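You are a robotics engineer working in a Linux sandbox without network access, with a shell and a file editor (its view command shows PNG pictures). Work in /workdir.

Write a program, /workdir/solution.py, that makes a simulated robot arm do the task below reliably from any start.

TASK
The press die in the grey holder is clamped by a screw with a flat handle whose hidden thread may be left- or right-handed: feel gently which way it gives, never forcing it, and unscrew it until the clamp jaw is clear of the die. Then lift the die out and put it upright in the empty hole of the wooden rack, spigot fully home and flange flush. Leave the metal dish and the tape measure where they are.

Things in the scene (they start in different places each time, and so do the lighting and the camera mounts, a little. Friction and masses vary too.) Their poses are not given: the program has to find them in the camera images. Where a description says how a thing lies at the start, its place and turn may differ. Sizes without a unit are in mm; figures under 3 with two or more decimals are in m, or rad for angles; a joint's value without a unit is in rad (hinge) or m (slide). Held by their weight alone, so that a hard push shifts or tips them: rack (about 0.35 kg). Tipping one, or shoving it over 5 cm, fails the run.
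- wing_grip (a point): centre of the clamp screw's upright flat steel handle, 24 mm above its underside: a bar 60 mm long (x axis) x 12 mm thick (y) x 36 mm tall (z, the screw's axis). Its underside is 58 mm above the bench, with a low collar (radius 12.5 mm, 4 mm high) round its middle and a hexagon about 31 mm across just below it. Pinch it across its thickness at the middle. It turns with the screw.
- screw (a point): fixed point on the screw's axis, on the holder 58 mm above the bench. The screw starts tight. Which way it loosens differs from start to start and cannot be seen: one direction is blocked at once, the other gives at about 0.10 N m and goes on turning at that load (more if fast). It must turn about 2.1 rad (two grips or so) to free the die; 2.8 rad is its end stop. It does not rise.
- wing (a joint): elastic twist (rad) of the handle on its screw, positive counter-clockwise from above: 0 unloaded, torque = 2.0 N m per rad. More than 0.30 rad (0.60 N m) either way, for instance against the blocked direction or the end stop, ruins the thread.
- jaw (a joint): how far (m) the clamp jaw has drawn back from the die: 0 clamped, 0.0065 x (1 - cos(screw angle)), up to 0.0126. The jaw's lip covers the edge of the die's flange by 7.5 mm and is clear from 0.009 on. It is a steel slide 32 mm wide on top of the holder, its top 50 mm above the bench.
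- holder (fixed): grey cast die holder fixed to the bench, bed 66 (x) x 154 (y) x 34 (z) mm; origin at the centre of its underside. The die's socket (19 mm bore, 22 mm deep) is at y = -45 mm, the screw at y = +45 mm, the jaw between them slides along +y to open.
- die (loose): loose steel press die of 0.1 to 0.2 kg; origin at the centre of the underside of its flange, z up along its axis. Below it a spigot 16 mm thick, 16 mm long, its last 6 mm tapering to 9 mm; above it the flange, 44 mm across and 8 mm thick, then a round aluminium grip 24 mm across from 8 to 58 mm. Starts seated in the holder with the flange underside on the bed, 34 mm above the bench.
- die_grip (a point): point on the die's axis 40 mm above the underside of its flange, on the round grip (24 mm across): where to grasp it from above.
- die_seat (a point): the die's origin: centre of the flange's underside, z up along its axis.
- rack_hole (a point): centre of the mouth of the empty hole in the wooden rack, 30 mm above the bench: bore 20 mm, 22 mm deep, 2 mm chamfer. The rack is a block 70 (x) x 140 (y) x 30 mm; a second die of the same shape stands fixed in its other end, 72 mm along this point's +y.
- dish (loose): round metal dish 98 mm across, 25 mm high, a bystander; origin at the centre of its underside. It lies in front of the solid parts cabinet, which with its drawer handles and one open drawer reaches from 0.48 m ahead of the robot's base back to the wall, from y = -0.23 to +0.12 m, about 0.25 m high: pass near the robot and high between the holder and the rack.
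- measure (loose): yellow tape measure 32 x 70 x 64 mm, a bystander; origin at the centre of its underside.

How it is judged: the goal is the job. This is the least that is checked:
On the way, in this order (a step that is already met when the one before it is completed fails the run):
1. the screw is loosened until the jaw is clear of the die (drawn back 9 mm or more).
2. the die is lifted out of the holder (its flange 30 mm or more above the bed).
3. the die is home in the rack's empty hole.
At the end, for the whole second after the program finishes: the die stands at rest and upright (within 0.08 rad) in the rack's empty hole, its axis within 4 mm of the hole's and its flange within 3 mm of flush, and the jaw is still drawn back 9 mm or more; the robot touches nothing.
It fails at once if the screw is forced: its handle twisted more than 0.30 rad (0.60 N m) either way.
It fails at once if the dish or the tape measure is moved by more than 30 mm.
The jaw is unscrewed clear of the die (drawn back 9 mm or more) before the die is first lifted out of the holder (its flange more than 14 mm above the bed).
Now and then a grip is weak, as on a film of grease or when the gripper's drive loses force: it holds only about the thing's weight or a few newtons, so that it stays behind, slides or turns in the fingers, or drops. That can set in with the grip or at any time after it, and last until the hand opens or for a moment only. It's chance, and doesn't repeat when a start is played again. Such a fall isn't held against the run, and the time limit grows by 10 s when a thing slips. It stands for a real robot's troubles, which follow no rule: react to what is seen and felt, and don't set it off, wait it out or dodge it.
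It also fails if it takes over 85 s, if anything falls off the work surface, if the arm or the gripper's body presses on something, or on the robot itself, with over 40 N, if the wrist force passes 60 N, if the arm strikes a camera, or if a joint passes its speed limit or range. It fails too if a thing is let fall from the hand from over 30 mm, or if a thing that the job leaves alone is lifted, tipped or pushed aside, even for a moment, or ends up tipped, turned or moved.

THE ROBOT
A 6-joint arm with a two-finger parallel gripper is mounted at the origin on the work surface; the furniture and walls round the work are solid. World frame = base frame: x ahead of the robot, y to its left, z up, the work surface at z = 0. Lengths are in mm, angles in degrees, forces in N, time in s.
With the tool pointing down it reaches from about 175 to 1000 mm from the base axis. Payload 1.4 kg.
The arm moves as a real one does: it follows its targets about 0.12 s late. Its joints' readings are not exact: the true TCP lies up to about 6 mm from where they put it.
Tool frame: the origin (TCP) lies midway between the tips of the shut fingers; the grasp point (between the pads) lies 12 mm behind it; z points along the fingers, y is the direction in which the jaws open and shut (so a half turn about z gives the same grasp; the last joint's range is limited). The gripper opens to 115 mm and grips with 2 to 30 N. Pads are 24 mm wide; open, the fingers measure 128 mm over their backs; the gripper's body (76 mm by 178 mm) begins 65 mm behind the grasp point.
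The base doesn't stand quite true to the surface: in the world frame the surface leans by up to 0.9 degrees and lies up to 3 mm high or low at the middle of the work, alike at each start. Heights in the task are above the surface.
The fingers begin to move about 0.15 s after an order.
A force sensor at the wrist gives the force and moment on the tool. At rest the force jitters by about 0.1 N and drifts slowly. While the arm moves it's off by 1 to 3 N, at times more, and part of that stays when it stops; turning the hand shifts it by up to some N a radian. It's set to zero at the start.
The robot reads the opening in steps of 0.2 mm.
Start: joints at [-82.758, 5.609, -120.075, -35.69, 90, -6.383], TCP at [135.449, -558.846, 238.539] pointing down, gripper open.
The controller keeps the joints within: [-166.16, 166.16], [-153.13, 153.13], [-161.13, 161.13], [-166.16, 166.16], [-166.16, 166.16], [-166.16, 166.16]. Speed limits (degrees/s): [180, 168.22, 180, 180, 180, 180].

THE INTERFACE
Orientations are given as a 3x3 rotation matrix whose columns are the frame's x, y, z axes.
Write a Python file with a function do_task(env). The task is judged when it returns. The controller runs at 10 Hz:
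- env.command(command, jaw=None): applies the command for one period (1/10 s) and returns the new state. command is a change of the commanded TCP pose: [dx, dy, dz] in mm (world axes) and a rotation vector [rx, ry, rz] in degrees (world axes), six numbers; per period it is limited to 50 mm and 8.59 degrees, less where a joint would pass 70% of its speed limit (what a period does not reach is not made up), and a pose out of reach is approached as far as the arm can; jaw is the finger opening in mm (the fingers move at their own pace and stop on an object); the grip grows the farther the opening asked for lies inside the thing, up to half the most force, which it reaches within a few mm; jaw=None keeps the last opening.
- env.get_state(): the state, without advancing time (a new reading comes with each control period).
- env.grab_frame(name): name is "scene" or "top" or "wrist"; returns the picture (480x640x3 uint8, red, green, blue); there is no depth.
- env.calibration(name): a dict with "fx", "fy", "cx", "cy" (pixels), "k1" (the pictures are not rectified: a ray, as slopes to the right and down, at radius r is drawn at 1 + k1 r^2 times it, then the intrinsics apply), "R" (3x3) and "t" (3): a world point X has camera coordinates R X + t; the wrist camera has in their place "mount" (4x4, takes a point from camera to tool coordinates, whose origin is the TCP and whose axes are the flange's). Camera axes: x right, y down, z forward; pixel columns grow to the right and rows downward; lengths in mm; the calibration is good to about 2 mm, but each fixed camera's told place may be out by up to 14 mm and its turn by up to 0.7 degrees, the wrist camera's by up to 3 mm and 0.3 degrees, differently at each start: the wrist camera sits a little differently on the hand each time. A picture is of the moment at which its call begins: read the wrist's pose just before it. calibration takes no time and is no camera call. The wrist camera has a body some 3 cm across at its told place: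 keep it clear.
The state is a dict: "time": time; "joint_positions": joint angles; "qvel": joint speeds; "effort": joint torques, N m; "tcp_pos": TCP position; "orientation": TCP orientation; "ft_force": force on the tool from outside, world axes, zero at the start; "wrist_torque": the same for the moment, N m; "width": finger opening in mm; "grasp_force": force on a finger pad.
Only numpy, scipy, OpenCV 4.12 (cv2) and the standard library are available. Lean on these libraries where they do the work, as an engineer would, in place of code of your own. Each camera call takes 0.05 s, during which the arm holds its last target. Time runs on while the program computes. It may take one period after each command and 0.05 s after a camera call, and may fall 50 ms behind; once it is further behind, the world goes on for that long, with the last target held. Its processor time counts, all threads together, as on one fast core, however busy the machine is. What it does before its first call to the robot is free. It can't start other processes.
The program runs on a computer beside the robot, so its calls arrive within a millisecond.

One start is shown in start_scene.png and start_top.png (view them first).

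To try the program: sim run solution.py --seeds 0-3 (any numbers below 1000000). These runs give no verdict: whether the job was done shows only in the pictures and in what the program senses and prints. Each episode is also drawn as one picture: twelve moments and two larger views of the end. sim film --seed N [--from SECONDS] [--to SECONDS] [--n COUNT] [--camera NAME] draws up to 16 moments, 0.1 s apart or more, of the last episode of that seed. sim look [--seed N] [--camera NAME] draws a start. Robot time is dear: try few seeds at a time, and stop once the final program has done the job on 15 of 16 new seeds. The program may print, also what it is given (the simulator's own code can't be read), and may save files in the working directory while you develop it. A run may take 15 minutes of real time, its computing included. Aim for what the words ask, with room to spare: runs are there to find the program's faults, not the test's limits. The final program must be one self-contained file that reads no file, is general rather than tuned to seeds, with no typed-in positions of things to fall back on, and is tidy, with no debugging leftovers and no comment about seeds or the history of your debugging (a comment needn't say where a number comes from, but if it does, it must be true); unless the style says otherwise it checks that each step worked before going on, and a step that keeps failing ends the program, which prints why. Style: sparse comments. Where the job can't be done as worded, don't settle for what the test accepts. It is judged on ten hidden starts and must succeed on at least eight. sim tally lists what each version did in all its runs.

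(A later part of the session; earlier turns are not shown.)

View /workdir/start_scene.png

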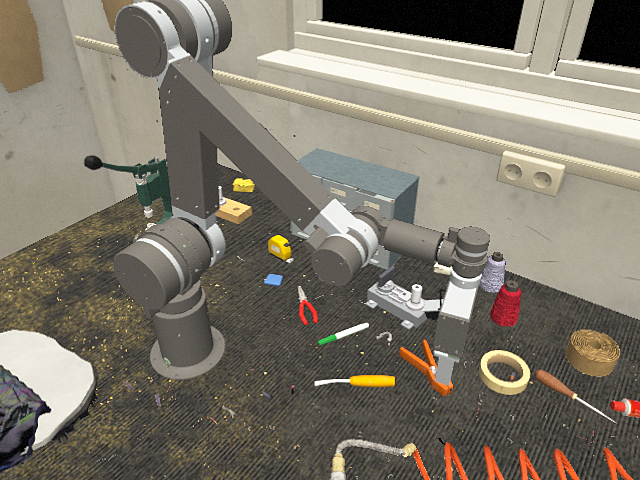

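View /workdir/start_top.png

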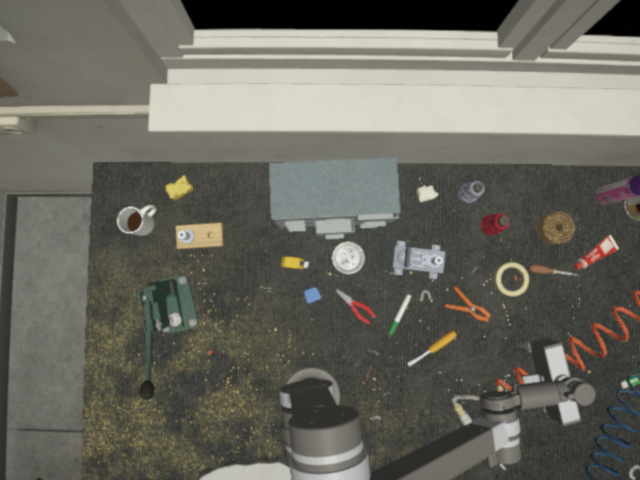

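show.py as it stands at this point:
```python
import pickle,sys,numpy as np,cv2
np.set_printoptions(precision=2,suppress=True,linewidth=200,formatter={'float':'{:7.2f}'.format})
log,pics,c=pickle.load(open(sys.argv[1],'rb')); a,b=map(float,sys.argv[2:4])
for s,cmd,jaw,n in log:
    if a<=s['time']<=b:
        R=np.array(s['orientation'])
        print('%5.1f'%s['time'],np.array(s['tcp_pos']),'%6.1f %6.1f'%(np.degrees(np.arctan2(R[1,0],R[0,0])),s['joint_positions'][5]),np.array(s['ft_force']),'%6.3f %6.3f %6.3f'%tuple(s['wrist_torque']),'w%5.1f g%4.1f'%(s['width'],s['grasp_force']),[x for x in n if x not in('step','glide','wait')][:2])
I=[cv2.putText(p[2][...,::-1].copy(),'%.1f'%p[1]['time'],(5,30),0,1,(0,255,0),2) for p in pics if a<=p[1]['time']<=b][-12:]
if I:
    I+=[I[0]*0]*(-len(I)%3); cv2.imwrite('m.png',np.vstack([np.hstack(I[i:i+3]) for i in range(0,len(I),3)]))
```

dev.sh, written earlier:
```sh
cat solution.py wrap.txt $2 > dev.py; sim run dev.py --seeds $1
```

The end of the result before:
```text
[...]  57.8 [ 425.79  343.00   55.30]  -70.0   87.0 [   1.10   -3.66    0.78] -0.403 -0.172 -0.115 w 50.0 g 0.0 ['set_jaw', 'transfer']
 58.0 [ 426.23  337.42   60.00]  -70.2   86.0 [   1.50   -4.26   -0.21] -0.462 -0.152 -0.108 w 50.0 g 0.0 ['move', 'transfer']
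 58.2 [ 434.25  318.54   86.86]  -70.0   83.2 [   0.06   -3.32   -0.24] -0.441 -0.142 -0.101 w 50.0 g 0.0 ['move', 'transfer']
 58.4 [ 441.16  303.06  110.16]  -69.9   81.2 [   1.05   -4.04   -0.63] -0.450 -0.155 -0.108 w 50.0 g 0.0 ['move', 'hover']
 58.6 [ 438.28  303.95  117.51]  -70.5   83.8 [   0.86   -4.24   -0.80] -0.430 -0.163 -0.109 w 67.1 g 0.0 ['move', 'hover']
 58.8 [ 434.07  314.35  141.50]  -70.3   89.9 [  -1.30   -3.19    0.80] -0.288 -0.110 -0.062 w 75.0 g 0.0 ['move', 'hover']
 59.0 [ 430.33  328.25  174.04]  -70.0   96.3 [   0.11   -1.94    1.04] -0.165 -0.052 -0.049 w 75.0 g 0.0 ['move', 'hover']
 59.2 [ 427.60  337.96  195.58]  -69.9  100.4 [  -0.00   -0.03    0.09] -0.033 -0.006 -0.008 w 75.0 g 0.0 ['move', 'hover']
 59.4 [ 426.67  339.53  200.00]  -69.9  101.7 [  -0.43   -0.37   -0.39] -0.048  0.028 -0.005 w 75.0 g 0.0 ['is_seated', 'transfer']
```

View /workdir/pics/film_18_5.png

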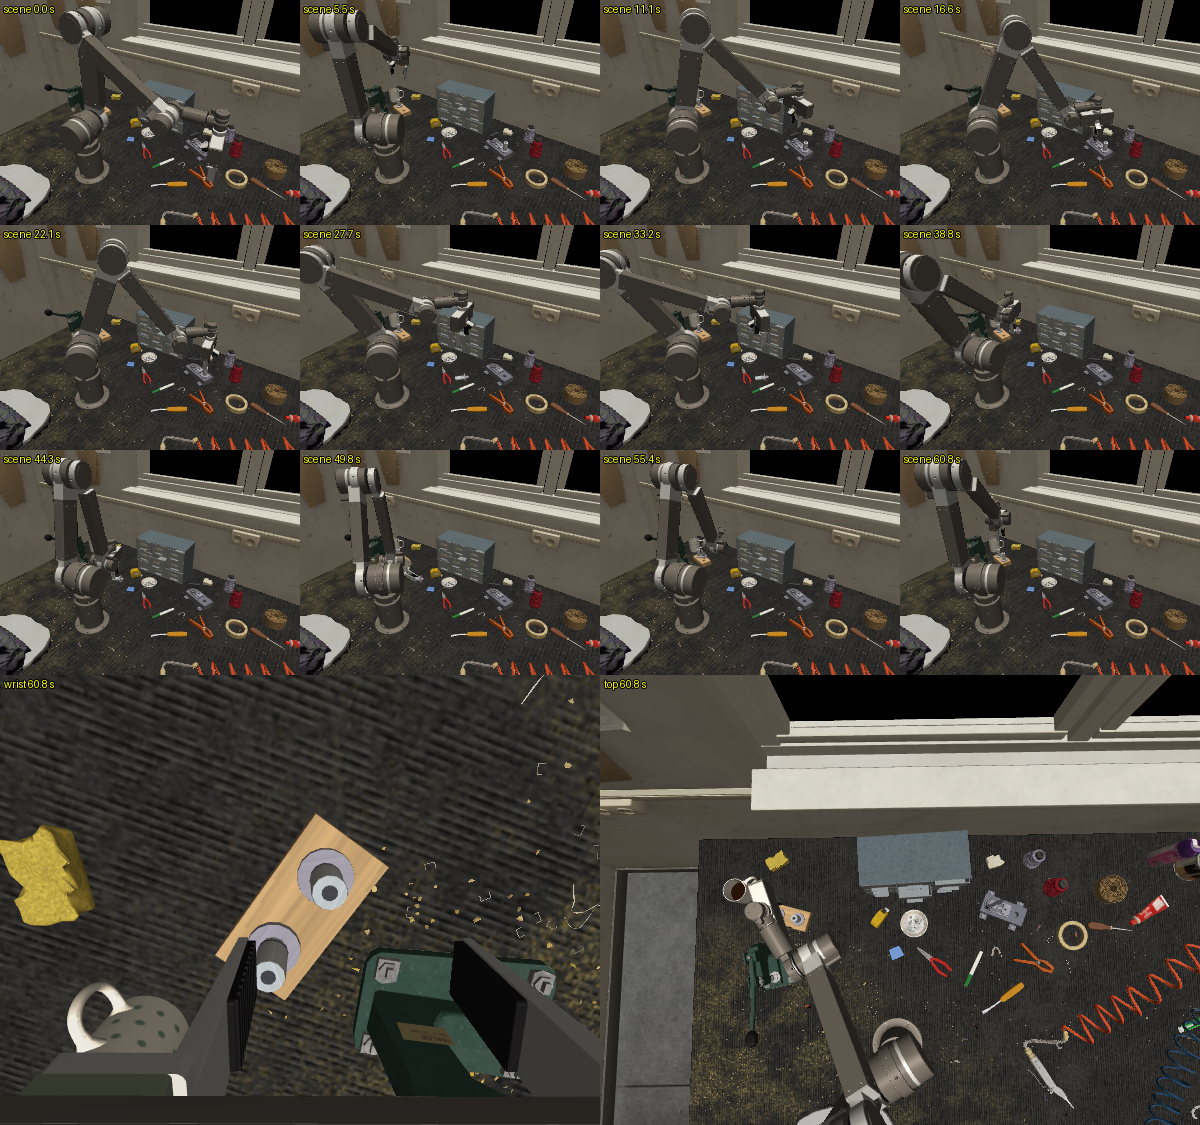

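```bash
cd /workdir; cat > weak.txt <<'E'

_step=Arm.step
S={'h':0,'l':0,'c':0}
def step(self,pose=None,jaw=None):
    import sys
    f=sys._getframe(1); n=[]
    while f: n.append(f.f_code.co_name); f=f.f_back
    if 'feel_way' in n and S['h']<30:
        S['h']+=1; jaw=min(12+1.0*S['h'],30)
    elif 'stroke' in n and S['h']: S['h']=99
    if 'lift_from_holder' in n and 'grasp' not in n and self.state['width']<30 and S['l']<8:
        S['l']+=1; jaw=24.5
    if 'carry' in n:
        S['c']+=1; jaw=23.75 if 8<=S['c']<10 else 10
    _step(self,pose,jaw)
Arm.step=step
E
sh dev.sh 2 drop.txt; sh dev.sh 20 drop.txt; sh dev.sh 8 drop.txt;  sh dev.sh 9 weak.txt
```

```text
seed 2: stopped at 50.92 s: the force at the wrist passed 60 N (50.92 s, 0.42 s of it while the program computed)
  peaks (forces smoothed over 0.04 s; joint_speed as a share of its limit): {'wrist_N': 60.17, 'joint_speed': 0.4}
  printed:
    DBG plan [502.03 379.13  81.24] -3.611865050763319 [0. 0.] {1: np.float64(2.42), -1: np.float64(2.0742857142857143)} [ 1.32 -0.85  0.  ]
    Screw turned -1.99 rad, jaw drawn back 9.5 mm.
    DBG plan [502.03 379.13  81.24] 62.535268212383336 [0. 0.] {1: np.float64(0.4328926126075767), -1: np.float64(0.4328926126075767)} [ 1.32 -0.85  0.  ]
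    Screw turned -2.38 rad, jaw drawn back 10.8 mm.
    DBG hold [0.13 0.  ] 0.2742564569592574 -4.219694394462457e-09
    DBG hold [0.13 0.  ] 0.26819576270670803 -3.2502521335552423e-09
    FORCED DROP at 35
    DBG contact -5.069915266831188 [-0.01  0.41  0.27]
    Setback: the die fell from the fingers.
    DBG dot None
    DBG lying 0.82545763 144.0 [ 495.82 -483.24   15.76]
    DBG spot (np.float64(0.0027290448343079924), array([247.49, 247.49,  18.78]), np.float64(2.181661564992912))
seed 2 drawn, picture: /workdir/pics/film_19_2.png
1 run
seed 20: ran (88.93 s, 0.72 s of it while the program computed)
  peaks (forces smoothed over 0.04 s; joint_speed as a share of its limit): {'wrist_N': 16.5, 'joint_speed': 0.62}
  printed:
    DBG plan [ 507.24 -290.24   78.9 ] -13.446611763034799 [29.69  4.29] {1: np.float64(2.0742857142857143), -1: np.float64(2.42)} [-4.44  0.1  -0.11]
    Screw turned +2.03 rad, jaw drawn back 9.0 mm.
    DBG plan [ 507.24 -290.24   78.9 ] -77.24579343690597 [24.82 -2.95] {1: np.float64(0.3919131266972862), -1: np.float64(0.3919131266972862)} [-4.44  0.1  -0.11]
    Screw turned +2.40 rad, jaw drawn back 11.0 mm.
    DBG hold [4.74 1.61] 10.921834666808543 -6.356997553179965e-14
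    DBG contact -4.573763998088879 [0.   0.15 1.71]
    Setback: the die is slipping.
    DBG dot [ 0.   -0.75  0.  ]
    DBG hold [-0.  0.] -0.0037754850722463078 3.639628402989224e-15
    DBG hold [-0. -0.] -0.008952098890607932 1.992441140990585e-12
    FORCED DROP at 17
    Setback: the die fell from the fingers.
    DBG lying 0.7538124 248.0 [ 329.51 -161.54   18.11]
    DBG spot (np.float64(0.0), array([323.36, 133.94,  20.21]), np.float64(-1.0035643198967394))
    DBG contact -0.009875830785363249 [-1.91 -0.08  7.74]
    DBG lying 0.75731176 304.0 [343.54 104.36  20.21]
    DBG contact -1.8062219302036333 [-3.36 -0.95  9.84]
    DBG contact 6.50623809010677 [-0.71  1.09 12.29]
    The die stopped short of home; looking at the rack again.
    DBG contact 8.212537528896817 [0.54 0.7  6.8 ]
    The die stopped short of home; looking at the rack again.
    DBG contact 8.176579519291117 [-0.36  0.1   6.42]
    The die stopped short of home; looking at the rack again.
    Stopped: the die does not go into the rack's hole.
    d/run_40450.pkl
seed 20 drawn, picture: /workdir/pics/film_20_20.png
1 run
seed 8: ran (40.48 s, 0.28 s of it while the program computed)
  peaks (forces smoothed over 0.04 s; joint_speed as a share of its limit): {'wrist_N': 8.22, 'joint_speed': 0.38}
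  printed:
    DBG plan [502.54 302.21  81.7 ] 7.239868845402434 [-0. -0.] {1: np.float64(2.42), -1: np.float64(2.42)} [ 2.69  3.92 -0.05]
    Screw turned +2.39 rad, jaw drawn back 10.6 mm.
    DBG hold [0. 0.] 0.0008376959276355841 -2.852116339125418e-12
    DBG hold [ 0. -0.] 0.002529506725788765 -2.4097292646653394e-10
    FORCED DROP at 32
    DBG contact -5.19916462798345 [0.58 0.26 0.47]
    Setback: the die fell from the fingers.
    DBG dot None
    DBG lying 0.7094005 88.0 [ 336.7  -289.01   17.02]
    Stopped: there is no room for the hand at the die.
    d/run_38044.pkl
seed 8 drawn, picture: /workdir/pics/film_21_8.png
1 run
seed 9: ran (47.48 s, 0.18 s of it while the program computed)
  peaks (forces smoothed over 0.04 s; joint_speed as a share of its limit): {'wrist_N': 8.55, 'joint_speed': 0.4}
  printed:
    DBG plan [ 405.34 -307.75   78.54] 8.168716522051449 [ 0. -0.] {1: np.float64(1.815), -1: np.float64(2.42)} [ 1.2  -2.51  0.2 ]
    Letting go of the handle: the handle turns in the fingers.
    Screw turned +0.00 rad, jaw drawn back -0.2 mm.
    DBG plan [ 405.34 -307.75   78.54] 8.147578458736 [ 0. -0.] {1: np.float64(1.815), -1: np.float64(2.42)} [ 1.2  -2.51  0.2 ]
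    Screw turned -2.32 rad, jaw drawn back 11.3 mm.
    DBG hold [5.29 1.91] 12.629741345705012 -2.6527901489282083e-12
    DBG contact -5.002218261546915 [-0.04 -0.02  0.7 ]
    Setback: the die is slipping.
    DBG dot [0. 0. 0.]
    DBG hold [-0.  0.] -0.00016106413411288742 1.0307981143624355e-06
    DBG hold [-0.  0.] -0.00033829983898966964 1.1091025028564742e-12
    DBG contact 0.13789426571119634 [-0.63 -0.78  5.27]
    DBG dot [ 0.75 -0.5   0.  ]
    The die is home in the rack.
    d/run_17408.pkl
seed 9 drawn, picture: /workdir/pics/film_22_9.png
1 run
```

```bash
cd /workdir; sim film --seed 20 --from 66 --to 80 --n 8 --camera wrist;  python3 show.py d/run_40450.pkl 72 78 | cut -c1-135 | awk 'NR%2==0'; python3 show.py d/run_38044.pkl 37 41 >/dev/null
```

View /workdir/pics/film_19_2.png

View /workdir/pics/film_20_20.png

View /workdir/pics/film_21_8.png

```text
picture: /workdir/pics/part_4_20.png
 72.2 [ 309.06  166.68  179.91]   25.9   -8.0 [  -2.60   -6.19   -2.06] -0.063  0.025 -0.086 w 23.5 g15.0 ['carry', 'carry']
 72.4 [ 309.08  173.42  179.92]   38.8  -19.9 [  -2.73   -8.18   -0.83] -0.068  0.012 -0.109 w 23.5 g15.0 ['carry', 'carry']
 72.6 [ 309.05  177.96  179.84]   47.4  -27.8 [  -2.14   -7.68   -2.42] -0.069  0.011 -0.107 w 23.5 g15.0 ['carry', 'carry']
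 72.8 [ 318.83  179.77  181.00]   50.0  -30.6 [  -1.87   -7.09   -1.07] -0.075  0.093 -0.126 w 23.5 g15.0 ['carry', 'carry']
 73.0 [ 364.32  180.23  181.62]   50.2  -32.9 [  -4.62   -8.42   -1.45] -0.060  0.098 -0.127 w 23.5 g15.0 ['carry', 'carry']
 73.2 [ 439.39  180.39  180.35]   50.1  -35.5 [  -1.20   -6.83   -1.52] -0.061  0.011 -0.125 w 23.5 g15.0 ['carry', 'carry']
 73.4 [ 516.55  180.41  179.76]   50.0  -37.5 [   1.06   -8.95   -0.09] -0.066 -0.035 -0.128 w 23.5 g15.0 ['carry', 'carry']
 73.6 [ 568.66  180.28  178.91]   50.0  -38.6 [  -1.54   -7.79   -1.03] -0.077 -0.063 -0.127 w 23.5 g15.0 ['carry', 'carry']
 73.8 [ 580.68  178.55  175.91]   49.9  -38.5 [  -1.60   -8.62    0.33] -0.075  0.001 -0.110 w 23.5 g15.0 ['move', 'insert']
 74.0 [ 580.44  178.13  165.45]   49.9  -36.5 [  -2.21   -6.49    0.04]  0.001 -0.064 -0.109 w 23.5 g15.0 ['move', 'insert']
 74.2 [ 581.56  179.08  145.55]   49.9  -32.6 [  -1.12   -7.91    0.92]  0.153 -0.190 -0.098 w 23.5 g15.0 ['move', 'insert']
 74.4 [ 582.32  179.98  125.95]   50.0  -28.5 [  -0.83   -6.32    0.89]  0.278 -0.311 -0.067 w 23.5 g15.0 ['move', 'insert']
 74.6 [ 582.18  179.98  116.14]   50.1  -26.3 [  -0.59   -6.51    0.63]  0.320 -0.353 -0.067 w 23.5 g15.0 ['settle', 'insert']
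 74.8 [ 581.36  179.16  116.45]   50.0  -26.0 [   0.11   -5.91    1.07]  0.309 -0.332 -0.054 w 23.5 g15.0 ['settle', 'insert']
 75.0 [ 581.56  179.12  117.12]   50.0  -26.0 [  -0.12   -5.63    0.98]  0.309 -0.329 -0.051 w 23.5 g15.0 ['move', 'insert']
 75.2 [ 583.23  179.72  111.27]   49.9  -26.0 [  -1.01   -5.75    1.35]  0.285 -0.320 -0.061 w 23.5 g15.0 ['move', 'insert']
 75.4 [ 581.60  179.27   93.73]   50.0  -26.0 [  -1.32   -6.45    1.46]  0.304 -0.339 -0.064 w 23.5 g15.0 ['move', 'insert']
 75.6 [ 581.47  179.25   84.80]   50.1  -26.0 [  -0.54   -6.19    1.03]  0.319 -0.347 -0.052 w 23.5 g15.0 ['tare', 'lower']
 75.8 [ 582.75  179.65   82.93]   49.9  -26.0 [  -0.22   -6.20    1.71]  0.284 -0.334 -0.048 w 23.5 g15.0 ['lower', 'insert']
 76.0 [ 581.91  179.37   74.82]   50.0  -26.0 [   0.28   -5.41    1.91]  0.311 -0.334 -0.062 w 23.5 g15.0 ['lower', 'insert']
 76.2 [ 581.97  179.41   67.72]   50.0  -26.0 [  -0.43   -5.72    0.86]  0.299 -0.336 -0.053 w 23.5 g15.0 ['lower', 'insert']
 76.4 [ 582.60  179.54   62.95]   50.0  -26.0 [  -1.26   -4.62   13.00] -0.562  0.755 -0.281 w 23.5 g15.0 ['lower', 'insert']
 76.6 [ 582.29  179.55   63.36]   50.0  -26.0 [  -0.22   -6.35    3.28]  0.025 -0.181 -0.012 w 23.5 g15.0 ['move', 'insert']
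 76.8 [ 580.16  179.09   79.32]   50.2  -26.0 [  -0.55   -7.35    1.31]  0.323 -0.336 -0.051 w 23.5 g15.0 ['move', 'insert']
 77.0 [ 583.00  180.00  109.35]   49.9  -26.0 [  -0.99   -5.87    0.24]  0.294 -0.325 -0.048 w 23.5 g15.0 ['move', 'insert']
 77.2 [ 583.56  180.91  120.83]   50.0  -26.8 [  -0.92   -5.45    0.97]  0.311 -0.344 -0.048 w 23.5 g15.0 ['move', 'hover']
 77.4 [ 581.99  180.55  134.60]   50.1  -29.8 [  -2.06   -6.92    0.71]  0.260 -0.277 -0.078 w 23.5 g15.0 ['move', 'hover']
 77.6 [ 581.61  180.14  163.00]   50.0  -34.1 [  -3.16   -7.34    0.43]  0.105 -0.142 -0.097 w 23.5 g15.0 ['move', 'hover']
 77.8 [ 580.81  179.17  188.29]   49.9  -37.4 [  -1.95   -8.66    0.95] -0.032 -0.029 -0.125 w 23.5 g15.0 ['move', 'hover']
 78.0 [ 580.70  178.79  199.61]   49.9  -38.7 [  -2.03   -8.11   -0.76] -0.077  0.025 -0.124 w 23.5 g15.0 ['settle', 'insert']
```

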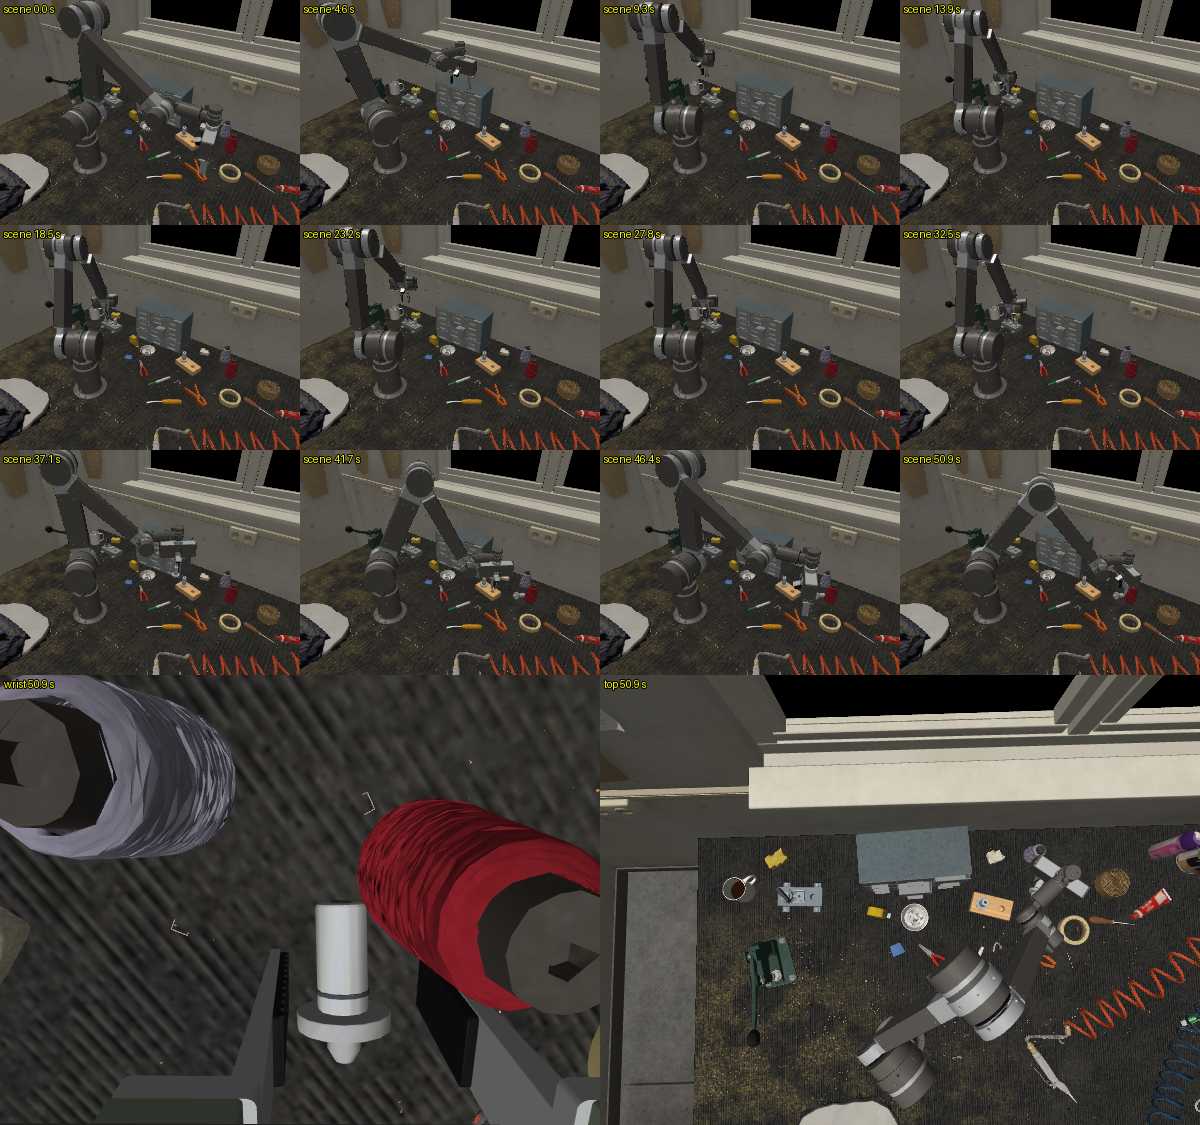

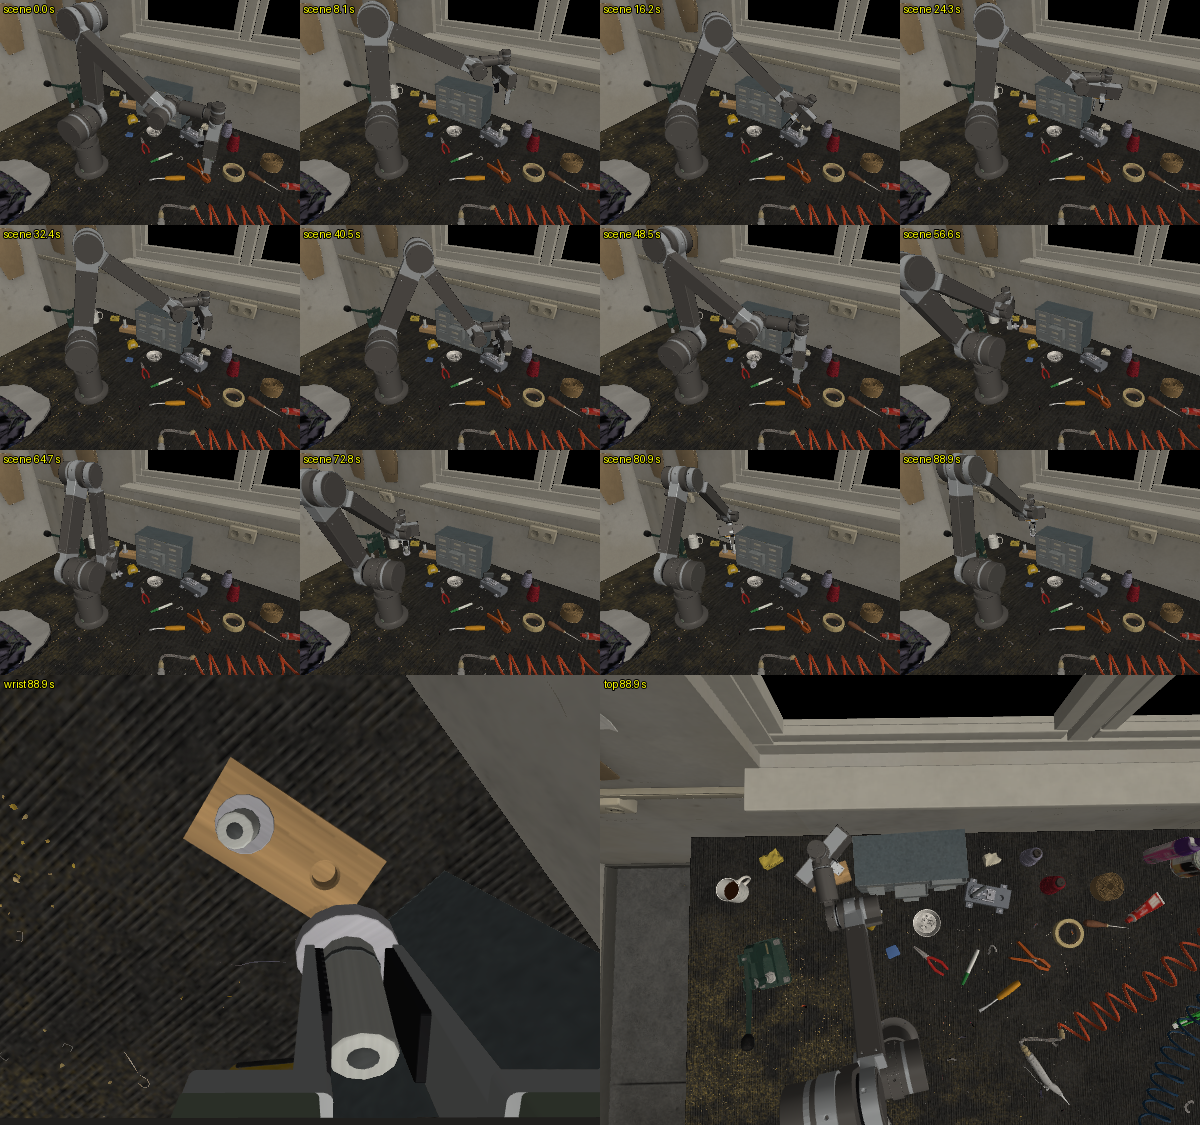

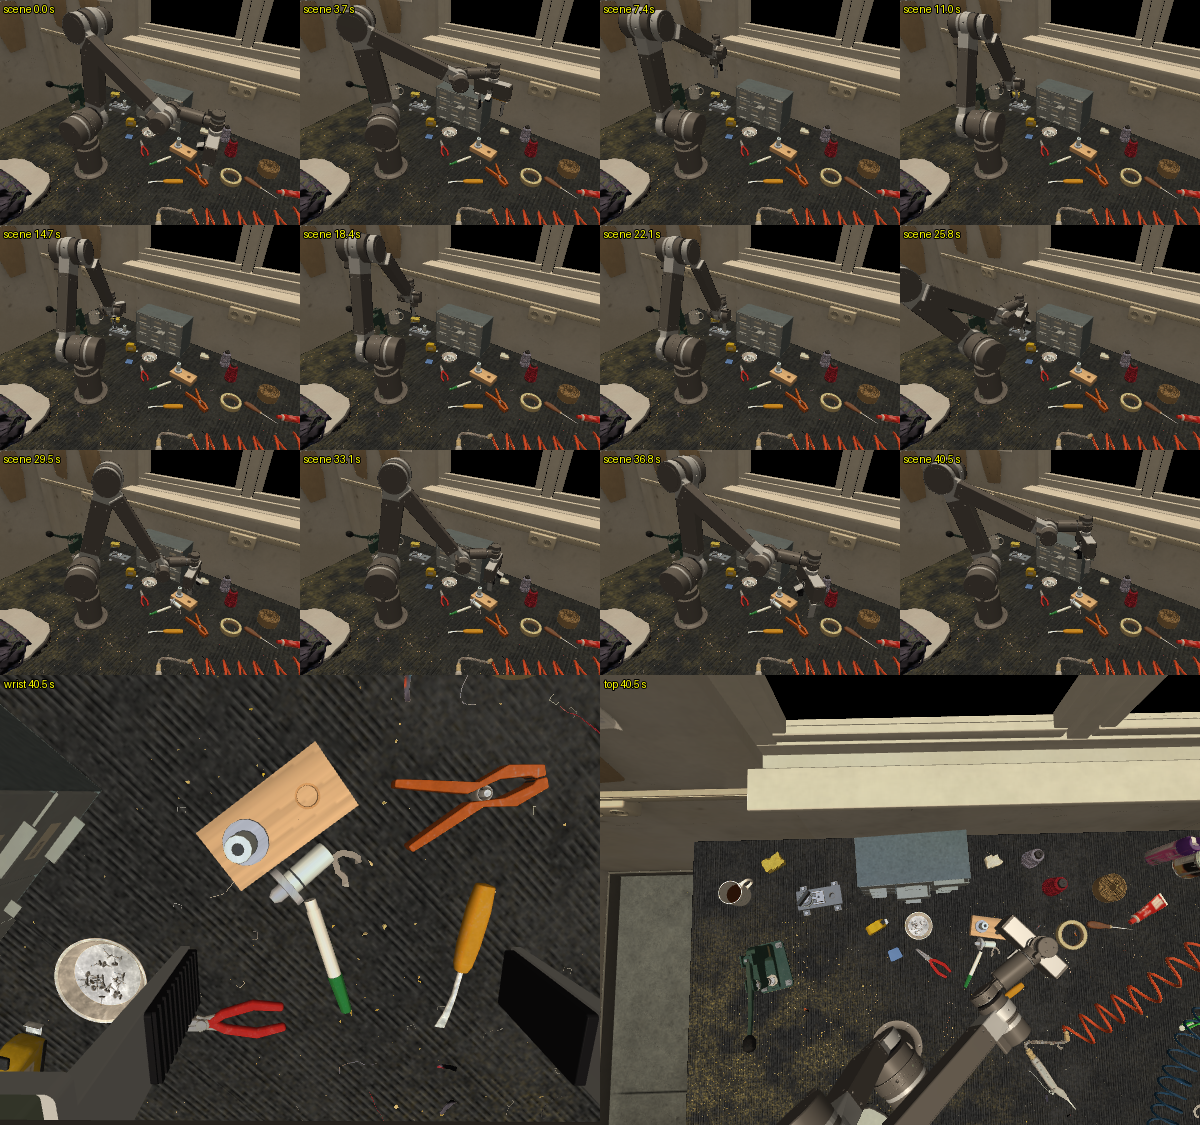

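```bash
cd /workdir; sim film --seed 20 --from 76 --to 76.6 --n 2 --camera scene;  python3 show.py d/run_40450.pkl 62 72 | cut -c1-135 | awk 'NR%3==0'; python3 show.py d/run_40450.pkl 60 80 >/dev/null
```

View /workdir/pics/part_4_20.png

View /workdir/m.png

```text
picture: /workdir/pics/part_5_20.png
 62.3 [ 327.50  134.74   80.64]  -56.6   68.6 [  -0.93   -0.87   -1.62] -0.012  0.018  0.009 w 50.2 g 0.0 ['move', 'lift_from_bench']
 62.6 [ 319.79  132.72   16.42]  -56.0   68.0 [  -1.17   -0.90   -0.61] -0.013  0.015  0.008 w 50.0 g 0.0 ['settle', 'lift_from_bench']
 62.9 [ 325.38  133.77   20.55]  -56.0   67.9 [  -1.64   -0.47   -0.13]  0.001  0.012 -0.002 w 50.0 g 0.0 ['settle', 'lift_from_bench']
 63.2 [ 324.91  133.49   17.08]  -56.0   67.9 [  -1.00   -0.25    0.40] -0.012  0.023 -0.003 w 50.0 g 0.0 ['lower', 'lift_from_bench']
 63.5 [ 323.35  133.07    8.12]  -56.0   67.9 [  -1.67   -0.70    0.12] -0.014  0.032  0.004 w 50.0 g 0.0 ['lower', 'lift_from_bench']
 63.8 [ 324.26  133.26    7.60]  -56.0   67.9 [  -1.56   -0.50    0.18] -0.011  0.022  0.004 w 50.0 g 0.0 ['lower', 'lift_from_bench']
 64.1 [ 324.02  133.21    5.78]  -56.0   67.9 [  -1.61   -0.47   -0.17] -0.014  0.022 -0.001 w 50.0 g 0.0 ['lower', 'lift_from_bench']
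 64.4 [ 324.01  133.21    4.26]  -56.0   67.9 [  -1.41   -0.87    0.15] -0.014  0.027  0.010 w 50.0 g 0.0 ['lower', 'lift_from_bench']
 64.7 [ 324.00  133.20    2.75]  -56.0   67.9 [  -1.59   -0.11   -0.19] -0.012  0.013  0.007 w 50.0 g 0.0 ['lower', 'lift_from_bench']
 65.0 [ 324.01  133.20    1.25]  -56.0   67.9 [  -1.54   -0.30    0.08] -0.012  0.021  0.001 w 50.0 g 0.0 ['lower', 'lift_from_bench']
 65.3 [ 324.01  133.20   -0.25]  -56.0   67.9 [  -1.32   -0.55    0.10] -0.014  0.009  0.007 w 50.0 g 0.0 ['lower', 'lift_from_bench']
 65.6 [ 324.04  133.21   -1.60]  -56.0   67.9 [  -5.07   -1.45    9.80] -0.256  0.997 -0.033 w 50.0 g 4.8 ['lower', 'lift_from_bench']
 65.9 [ 323.74  133.14    1.50]  -56.0   67.9 [  -1.39   -1.03   -1.18] -0.013 -0.000  0.011 w 50.0 g 0.0 ['move', 'lift_from_bench']
 66.2 [ 325.42  132.92   17.11]  -56.1   68.1 [  -1.25   -0.64    0.13] -0.010  0.005 -0.014 w 50.0 g 0.0 ['move', 'lift_from_bench']
 66.5 [ 326.43  130.64   18.85]  -56.2   73.3 [  -1.83    0.01   -0.02]  0.063  0.027  0.003 w 50.0 g 0.0 ['move', 'lift_from_bench']
 66.8 [ 325.98  127.78   18.23]  -55.9   83.5 [  -1.70    0.30   -2.64]  0.236  0.131 -0.013 w 50.0 g 0.0 ['move', 'lift_from_bench']
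 67.1 [ 327.75  125.19   19.17]  -55.8   95.4 [  -2.36   -0.44   -3.26]  0.413  0.194 -0.011 w 50.0 g 0.0 ['move', 'lift_from_bench']
 67.4 [ 329.30  124.90   20.61]  -55.7  103.7 [  -1.37   -0.77   -5.58]  0.488  0.218 -0.005 w 50.0 g 0.0 ['lift_from_bench', 'transfer
 67.7 [ 329.89  124.36   20.66]  -56.0  104.5 [  -1.46   -1.35   -5.58]  0.474  0.203 -0.002 w 50.0 g 0.0 ['move', 'lift_from_bench']
 68.0 [ 329.76  124.22   14.30]  -55.9  104.5 [  -1.76   -0.91   -5.21]  0.477  0.220 -0.013 w 50.0 g 0.0 ['move', 'lift_from_bench']
 68.3 [ 329.78  124.24   13.03]  -55.9  104.5 [  -1.47   -0.81   -5.06]  0.474  0.224 -0.020 w 32.8 g 0.0 ['set_jaw', 'close_on_die']
 68.6 [ 329.94  124.39   13.29]  -56.0  104.5 [  -1.62   -0.56   -5.90]  0.625  0.315 -0.012 w 24.0 g14.6 ['move', 'lift_from_bench']
 68.9 [ 329.88  124.40   24.92]  -56.0  104.5 [  -1.52   -1.29   -5.94]  0.657  0.322 -0.011 w 24.0 g14.6 ['move', 'lift_from_bench']
 69.2 [ 330.18  125.29   38.66]  -56.1  104.1 [  -1.95   -0.15   -5.88]  0.617  0.307 -0.007 w 23.5 g15.0 ['carry', 'carry']
 69.5 [ 327.73  123.90   56.79]  -54.9   96.0 [  -1.44   -1.22   -7.66]  0.601  0.305 -0.015 w 23.5 g15.0 ['carry', 'carry']
 69.8 [ 328.52  123.98  104.78]  -55.7   83.6 [  -1.61   -1.41   -3.02]  0.366  0.190 -0.017 w 23.5 g15.0 ['carry', 'carry']
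 70.1 [ 329.25  124.17  153.57]  -55.9   72.6 [  -1.92    0.06   -1.25]  0.119  0.073 -0.012 w 23.5 g15.0 ['carry', 'carry']
 70.4 [ 329.87  123.58  180.55]  -56.1   66.8 [  -1.82   -0.91    0.01] -0.016 -0.006 -0.007 w 23.5 g15.0 ['carry', 'carry']
 70.7 [ 314.57  124.24  179.16]  -56.0   66.7 [  -1.55   -0.06   -1.54] -0.006  0.011 -0.002 w 23.5 g15.0 ['carry', 'carry']
 71.0 [ 309.38  126.90  180.33]  -50.9   62.3 [  -1.75   -0.30   -1.38] -0.020  0.019  0.002 w 23.5 g15.0 ['carry', 'carry']
 71.3 [ 309.08  135.84  179.93]  -33.7   46.5 [  -1.80   -1.04   -1.16] -0.022  0.023  0.003 w 23.5 g15.0 ['carry', 'carry']
 71.6 [ 309.05  146.12  179.90]  -13.9   28.4 [  -2.75   -3.17   -0.66] -0.036  0.031 -0.028 w 23.5 g15.0 ['carry', 'carry']
 71.9 [ 309.07  156.41  179.92]    6.0   10.2 [  -3.86   -5.23   -0.96] -0.053  0.029 -0.062 w 23.5 g15.0 ['carry', 'carry']
```

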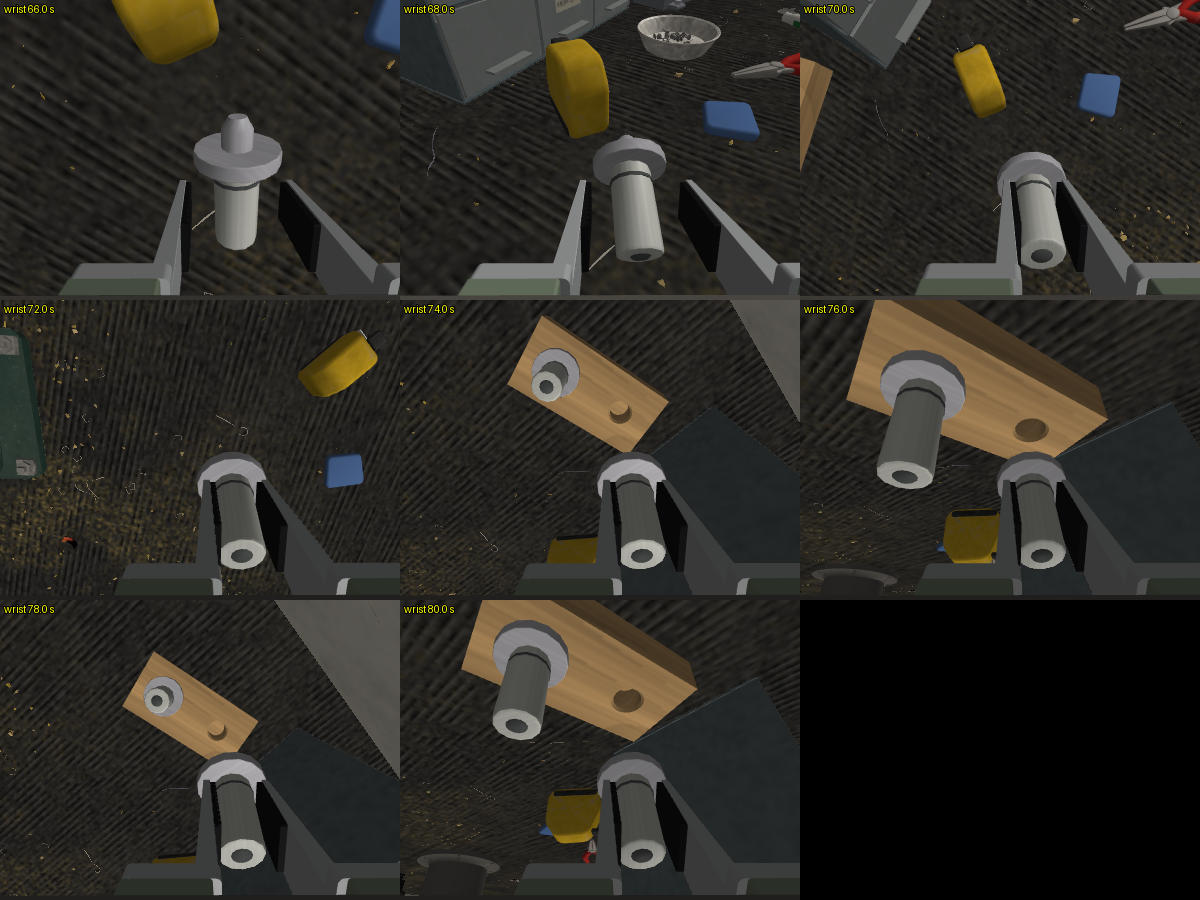

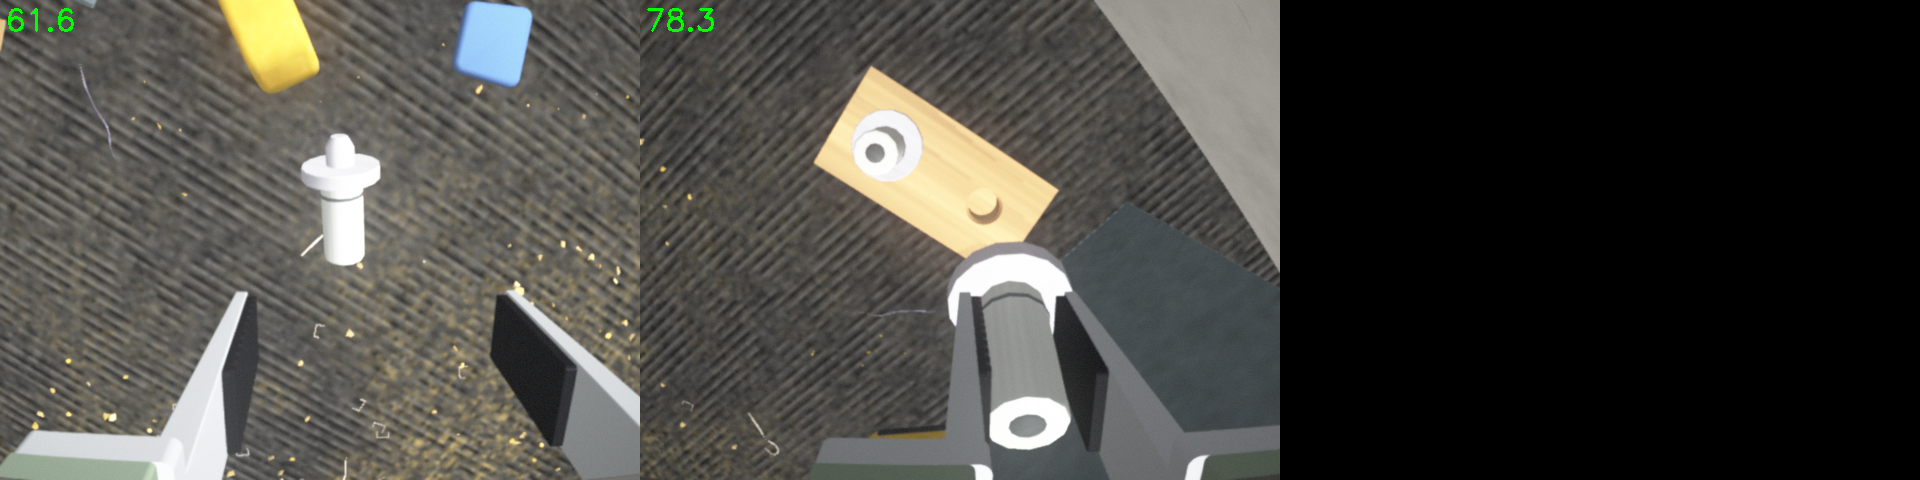

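```bash
cd /workdir; python3 show.py d/run_40450.pkl 68.3 69.5 | cut -c1-135;  python3 show.py d/run_40450.pkl 33 37 | cut -c1-135; python3 show.py d/run_61340.pkl 50 60 >/dev/null; sim film --seed 5 --from 51.5 --to 57 --n 4 --camera wrist
```

```text
 68.4 [ 329.82  124.25   13.06]  -56.0  104.5 [  -1.26   -0.82   -5.27]  0.511  0.238 -0.021 w 24.0 g14.6 ['set_jaw', 'close_on_die']
 68.5 [ 329.81  124.25   13.06]  -55.9  104.5 [  -1.45   -0.74   -5.20]  0.513  0.235 -0.013 w 24.0 g14.6 ['set_jaw', 'close_on_die']
 68.6 [ 329.94  124.39   13.29]  -56.0  104.5 [  -1.62   -0.56   -5.90]  0.625  0.315 -0.012 w 24.0 g14.6 ['move', 'lift_from_bench']
 68.7 [ 330.16  124.58   14.81]  -56.0  104.5 [  -1.40   -1.42   -5.85]  0.650  0.332  0.000 w 24.0 g14.6 ['move', 'lift_from_bench']
 68.8 [ 329.97  124.42   18.76]  -55.9  104.5 [  -1.50   -0.95   -6.99]  0.652  0.329 -0.015 w 24.0 g14.6 ['move', 'lift_from_bench']
 68.9 [ 329.88  124.40   24.92]  -56.0  104.5 [  -1.52   -1.29   -5.94]  0.657  0.322 -0.011 w 24.0 g14.6 ['move', 'lift_from_bench']
 69.0 [ 330.15  124.70   31.65]  -56.2  104.5 [  -1.66   -0.64   -6.40]  0.631  0.314 -0.008 w 24.0 g14.6 ['move', 'lift_from_bench']
 69.1 [ 330.46  124.99   36.57]  -56.4  104.5 [  -1.93   -1.29   -5.75]  0.580  0.269 -0.005 w 23.8 g15.0 ['move', 'lift_from_bench']
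 69.2 [ 330.18  125.29   38.66]  -56.1  104.1 [  -1.95   -0.15   -5.88]  0.617  0.307 -0.007 w 23.5 g15.0 ['carry', 'carry']
 69.3 [ 329.25  125.05   40.85]  -55.4  102.6 [  -2.26   -0.49   -5.88]  0.660  0.343 -0.009 w 23.5 g15.0 ['carry', 'carry']
 69.4 [ 328.35  124.36   46.68]  -55.0   99.8 [  -1.59   -0.64   -6.94]  0.650  0.330 -0.014 w 23.5 g15.0 ['carry', 'carry']
 69.5 [ 327.73  123.90   56.79]  -54.9   96.0 [  -1.44   -1.22   -7.66]  0.601  0.305 -0.015 w 23.5 g15.0 ['carry', 'carry']
 33.1 [ 487.06 -377.45  113.04]  -50.0    6.3 [  -3.31   -0.41   -0.05] -0.000  0.016 -0.007 w 50.0 g 0.0 ['move', 'grasp']
 33.2 [ 486.89 -377.29  103.37]  -50.0    6.3 [  -1.92   -0.66   -0.52] -0.006  0.011 -0.007 w 50.0 g 0.0 ['settle', 'grasp']
 33.3 [ 487.60 -377.95  103.00]  -50.0    6.3 [  -1.86   -0.19    0.25] -0.010  0.002 -0.007 w 50.0 g 0.0 ['settle', 'grasp']
 33.4 [ 488.13 -378.48  104.62]  -50.0    6.3 [  -2.01   -1.03    0.13] -0.001  0.026  0.005 w 50.0 g 0.0 ['settle', 'grasp']
 33.5 [ 488.32 -378.65  105.36]  -50.0    6.3 [  -1.97   -0.91   -0.04] -0.009  0.015  0.005 w 50.0 g 0.0 ['settle', 'grasp']
 33.6 [ 488.50 -378.84  105.51]  -50.0    6.3 [  -1.70   -1.14   -0.14] -0.019  0.014  0.006 w 50.0 g 0.0 ['move', 'grasp']
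 33.7 [ 488.99 -379.29  103.99]  -50.0    6.3 [  -1.85   -1.46    0.42] -0.010  0.021  0.008 w 50.0 g 0.0 ['move', 'grasp']
 33.8 [ 489.22 -379.50   98.53]  -50.0    6.3 [  -1.29   -1.91    0.95] -0.015  0.023  0.004 w 50.0 g 0.0 ['move', 'grasp']
 33.9 [ 488.85 -379.15   89.28]  -50.0    6.3 [  -2.11   -1.92    0.25] -0.008  0.025  0.000 w 50.0 g 0.0 ['move', 'grasp']
 34.0 [ 488.22 -378.55   77.72]  -50.0    6.3 [  -1.10   -1.15   -0.81] -0.005  0.010  0.008 w 50.0 g 0.0 ['move', 'grasp']
 34.1 [ 487.61 -377.97   67.62]  -50.0    6.3 [  -1.65   -0.92   -0.77] -0.004  0.018  0.008 w 50.0 g 0.0 ['move', 'grasp']
 34.2 [ 487.60 -377.91   61.59]  -50.0    6.3 [  -1.46   -0.87   -0.17] -0.010  0.015  0.006 w 50.0 g 0.0 ['move', 'grasp']
 34.3 [ 487.78 -378.02   59.14]  -50.0    6.3 [  -1.90   -0.46   -0.29] -0.012  0.024 -0.013 w 50.0 g 0.0 ['set_jaw', 'close_on_die']
 34.4 [ 488.08 -378.18   59.15]  -50.0    6.3 [  -2.34   -0.68    0.16] -0.009  0.017 -0.013 w 46.6 g 0.0 ['set_jaw', 'close_on_die']
 34.5 [ 488.17 -378.21   59.22]  -50.0    6.3 [  -2.00   -0.47   -0.09] -0.002  0.022 -0.016 w 32.8 g 0.0 ['set_jaw', 'close_on_die']
 34.6 [ 488.25 -378.17   59.24]  -50.0    6.3 [  -2.07   -0.63   -0.23] -0.017  0.011 -0.001 w 23.5 g15.0 ['set_jaw', 'close_on_die']
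 34.7 [ 488.24 -378.18   59.25]  -50.0    6.3 [  -2.00   -0.58   -0.10] -0.016  0.018 -0.004 w 23.5 g15.0 ['set_jaw', 'close_on_die']
 34.8 [ 488.24 -378.18   59.29]  -50.0    6.3 [  -2.01   -0.59   -1.33] -0.007  0.026 -0.009 w 23.8 g13.1 ['move', 'lift_from_holder']
 34.9 [ 488.24 -378.18   59.98]  -50.0    6.3 [  -2.23   -1.01   -0.73] -0.020  0.025 -0.009 w 23.8 g 9.6 ['move', 'lift_from_holder']
 35.0 [ 488.19 -378.14   61.84]  -50.0    6.3 [  -1.96   -0.68   -0.88] -0.011  0.019  0.012 w 23.8 g 9.6 ['move', 'lift_from_holder']
 35.1 [ 488.27 -378.22   64.89]  -50.0    6.3 [  -1.84   -0.92   -0.65] -0.003  0.025 -0.006 w 23.8 g 9.6 ['move', 'lift_from_holder']
 35.2 [ 488.38 -378.35   68.16]  -50.0    6.3 [  -2.00   -1.40   -0.79] -0.009  0.022 -0.005 w 23.8 g 9.6 ['move', 'lift_from_holder']
 35.3 [ 488.43 -378.40   70.48]  -50.0    6.3 [  -1.87   -0.90   -0.53] -0.013  0.021 -0.001 w 23.8 g 9.6 ['move', 'lift_from_holder']
 35.4 [ 488.39 -378.36   71.47]  -50.0    6.3 [  -1.62   -0.83   -1.21] -0.005  0.007 -0.003 w 23.5 g 9.6 ['lift_from_holder', 'transfe
 35.6 [ 488.37 -378.36   71.54]  -50.0    6.3 [  -2.01   -0.78   -0.68]  0.016  0.034 -0.007 w 23.5 g 9.6 ['tare', 'lower']
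 35.7 [ 488.37 -378.35   71.52]  -50.0    6.3 [  -1.92   -0.83   -0.73]  0.008  0.027  0.001 w 23.5 g 9.6 ['lower', 'lift_from_holder']
 35.8 [ 488.44 -378.45   71.47]  -50.0    6.3 [  -2.30   -0.72    0.42]  0.032  0.063  0.004 w 23.5 g 9.6 ['lower', 'lift_from_holder']
 35.9 [ 488.63 -378.65   70.88]  -50.0    6.3 [  -2.04   -0.96    0.87] -0.028  0.036  0.011 w 23.5 g 9.6 ['lower', 'lift_from_holder']
 36.0 [ 488.56 -378.57   69.66]  -50.0    6.3 [  -1.79   -0.25    0.87]  0.006 -0.006  0.007 w 23.8 g 9.6 ['lower', 'lift_from_holder']
 36.1 [ 488.50 -378.51   68.56]  -50.0    6.3 [  -1.75   -0.89    0.44]  0.026 -0.032  0.005 w 23.8 g 9.6 ['lower', 'lift_from_holder']
 36.2 [ 488.48 -378.49   67.65]  -50.0    6.3 [  -1.49   -0.62    0.58]  0.034 -0.033 -0.002 w 23.8 g 9.6 ['lower', 'lift_from_holder']
 36.3 [ 488.49 -378.51   66.85]  -50.0    6.3 [  -0.98   -0.42    0.94]  0.016 -0.026 -0.001 w 23.8 g 9.6 ['lower', 'lift_from_holder']
 36.4 [ 488.51 -378.51   66.07]  -50.0    6.3 [  -1.65   -0.78    0.96]  0.026 -0.028 -0.004 w 23.8 g 9.6 ['lower', 'lift_from_holder']
 36.5 [ 488.50 -378.50   65.25]  -50.0    6.3 [  -1.81   -0.66    0.77]  0.031 -0.027 -0.001 w 23.8 g 9.6 ['lower', 'lift_from_holder']
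 36.6 [ 488.45 -378.46   64.62]  -50.0    6.3 [  -1.50   -0.74    0.81]  0.003 -0.038  0.001 w 23.8 g 9.6 ['lower', 'lift_from_holder']
 36.7 [ 488.40 -378.41   64.64]  -50.0    6.3 [  -1.93   -1.14   -0.00] -0.040  0.002  0.004 w 23.8 g 9.6 ['set_jaw', 'transfer']
 36.8 [ 488.21 -378.23   64.77]  -50.0    6.3 [  -2.03   -0.95    0.16] -0.007  0.017 -0.002 w 27.2 g 0.0 ['set_jaw', 'transfer']
 36.9 [ 488.26 -378.28   65.21]  -50.0    6.3 [  -2.02   -0.61    0.10] -0.007  0.024 -0.002 w 40.9 g 0.0 ['set_jaw', 'transfer']
 37.0 [ 488.30 -378.33   65.49]  -50.0    6.3 [  -1.94   -0.44    0.16] -0.009  0.015 -0.000 w 48.8 g 0.0 ['set_jaw', 'transfer']
picture: /workdir/pics/part_6_5.png
```

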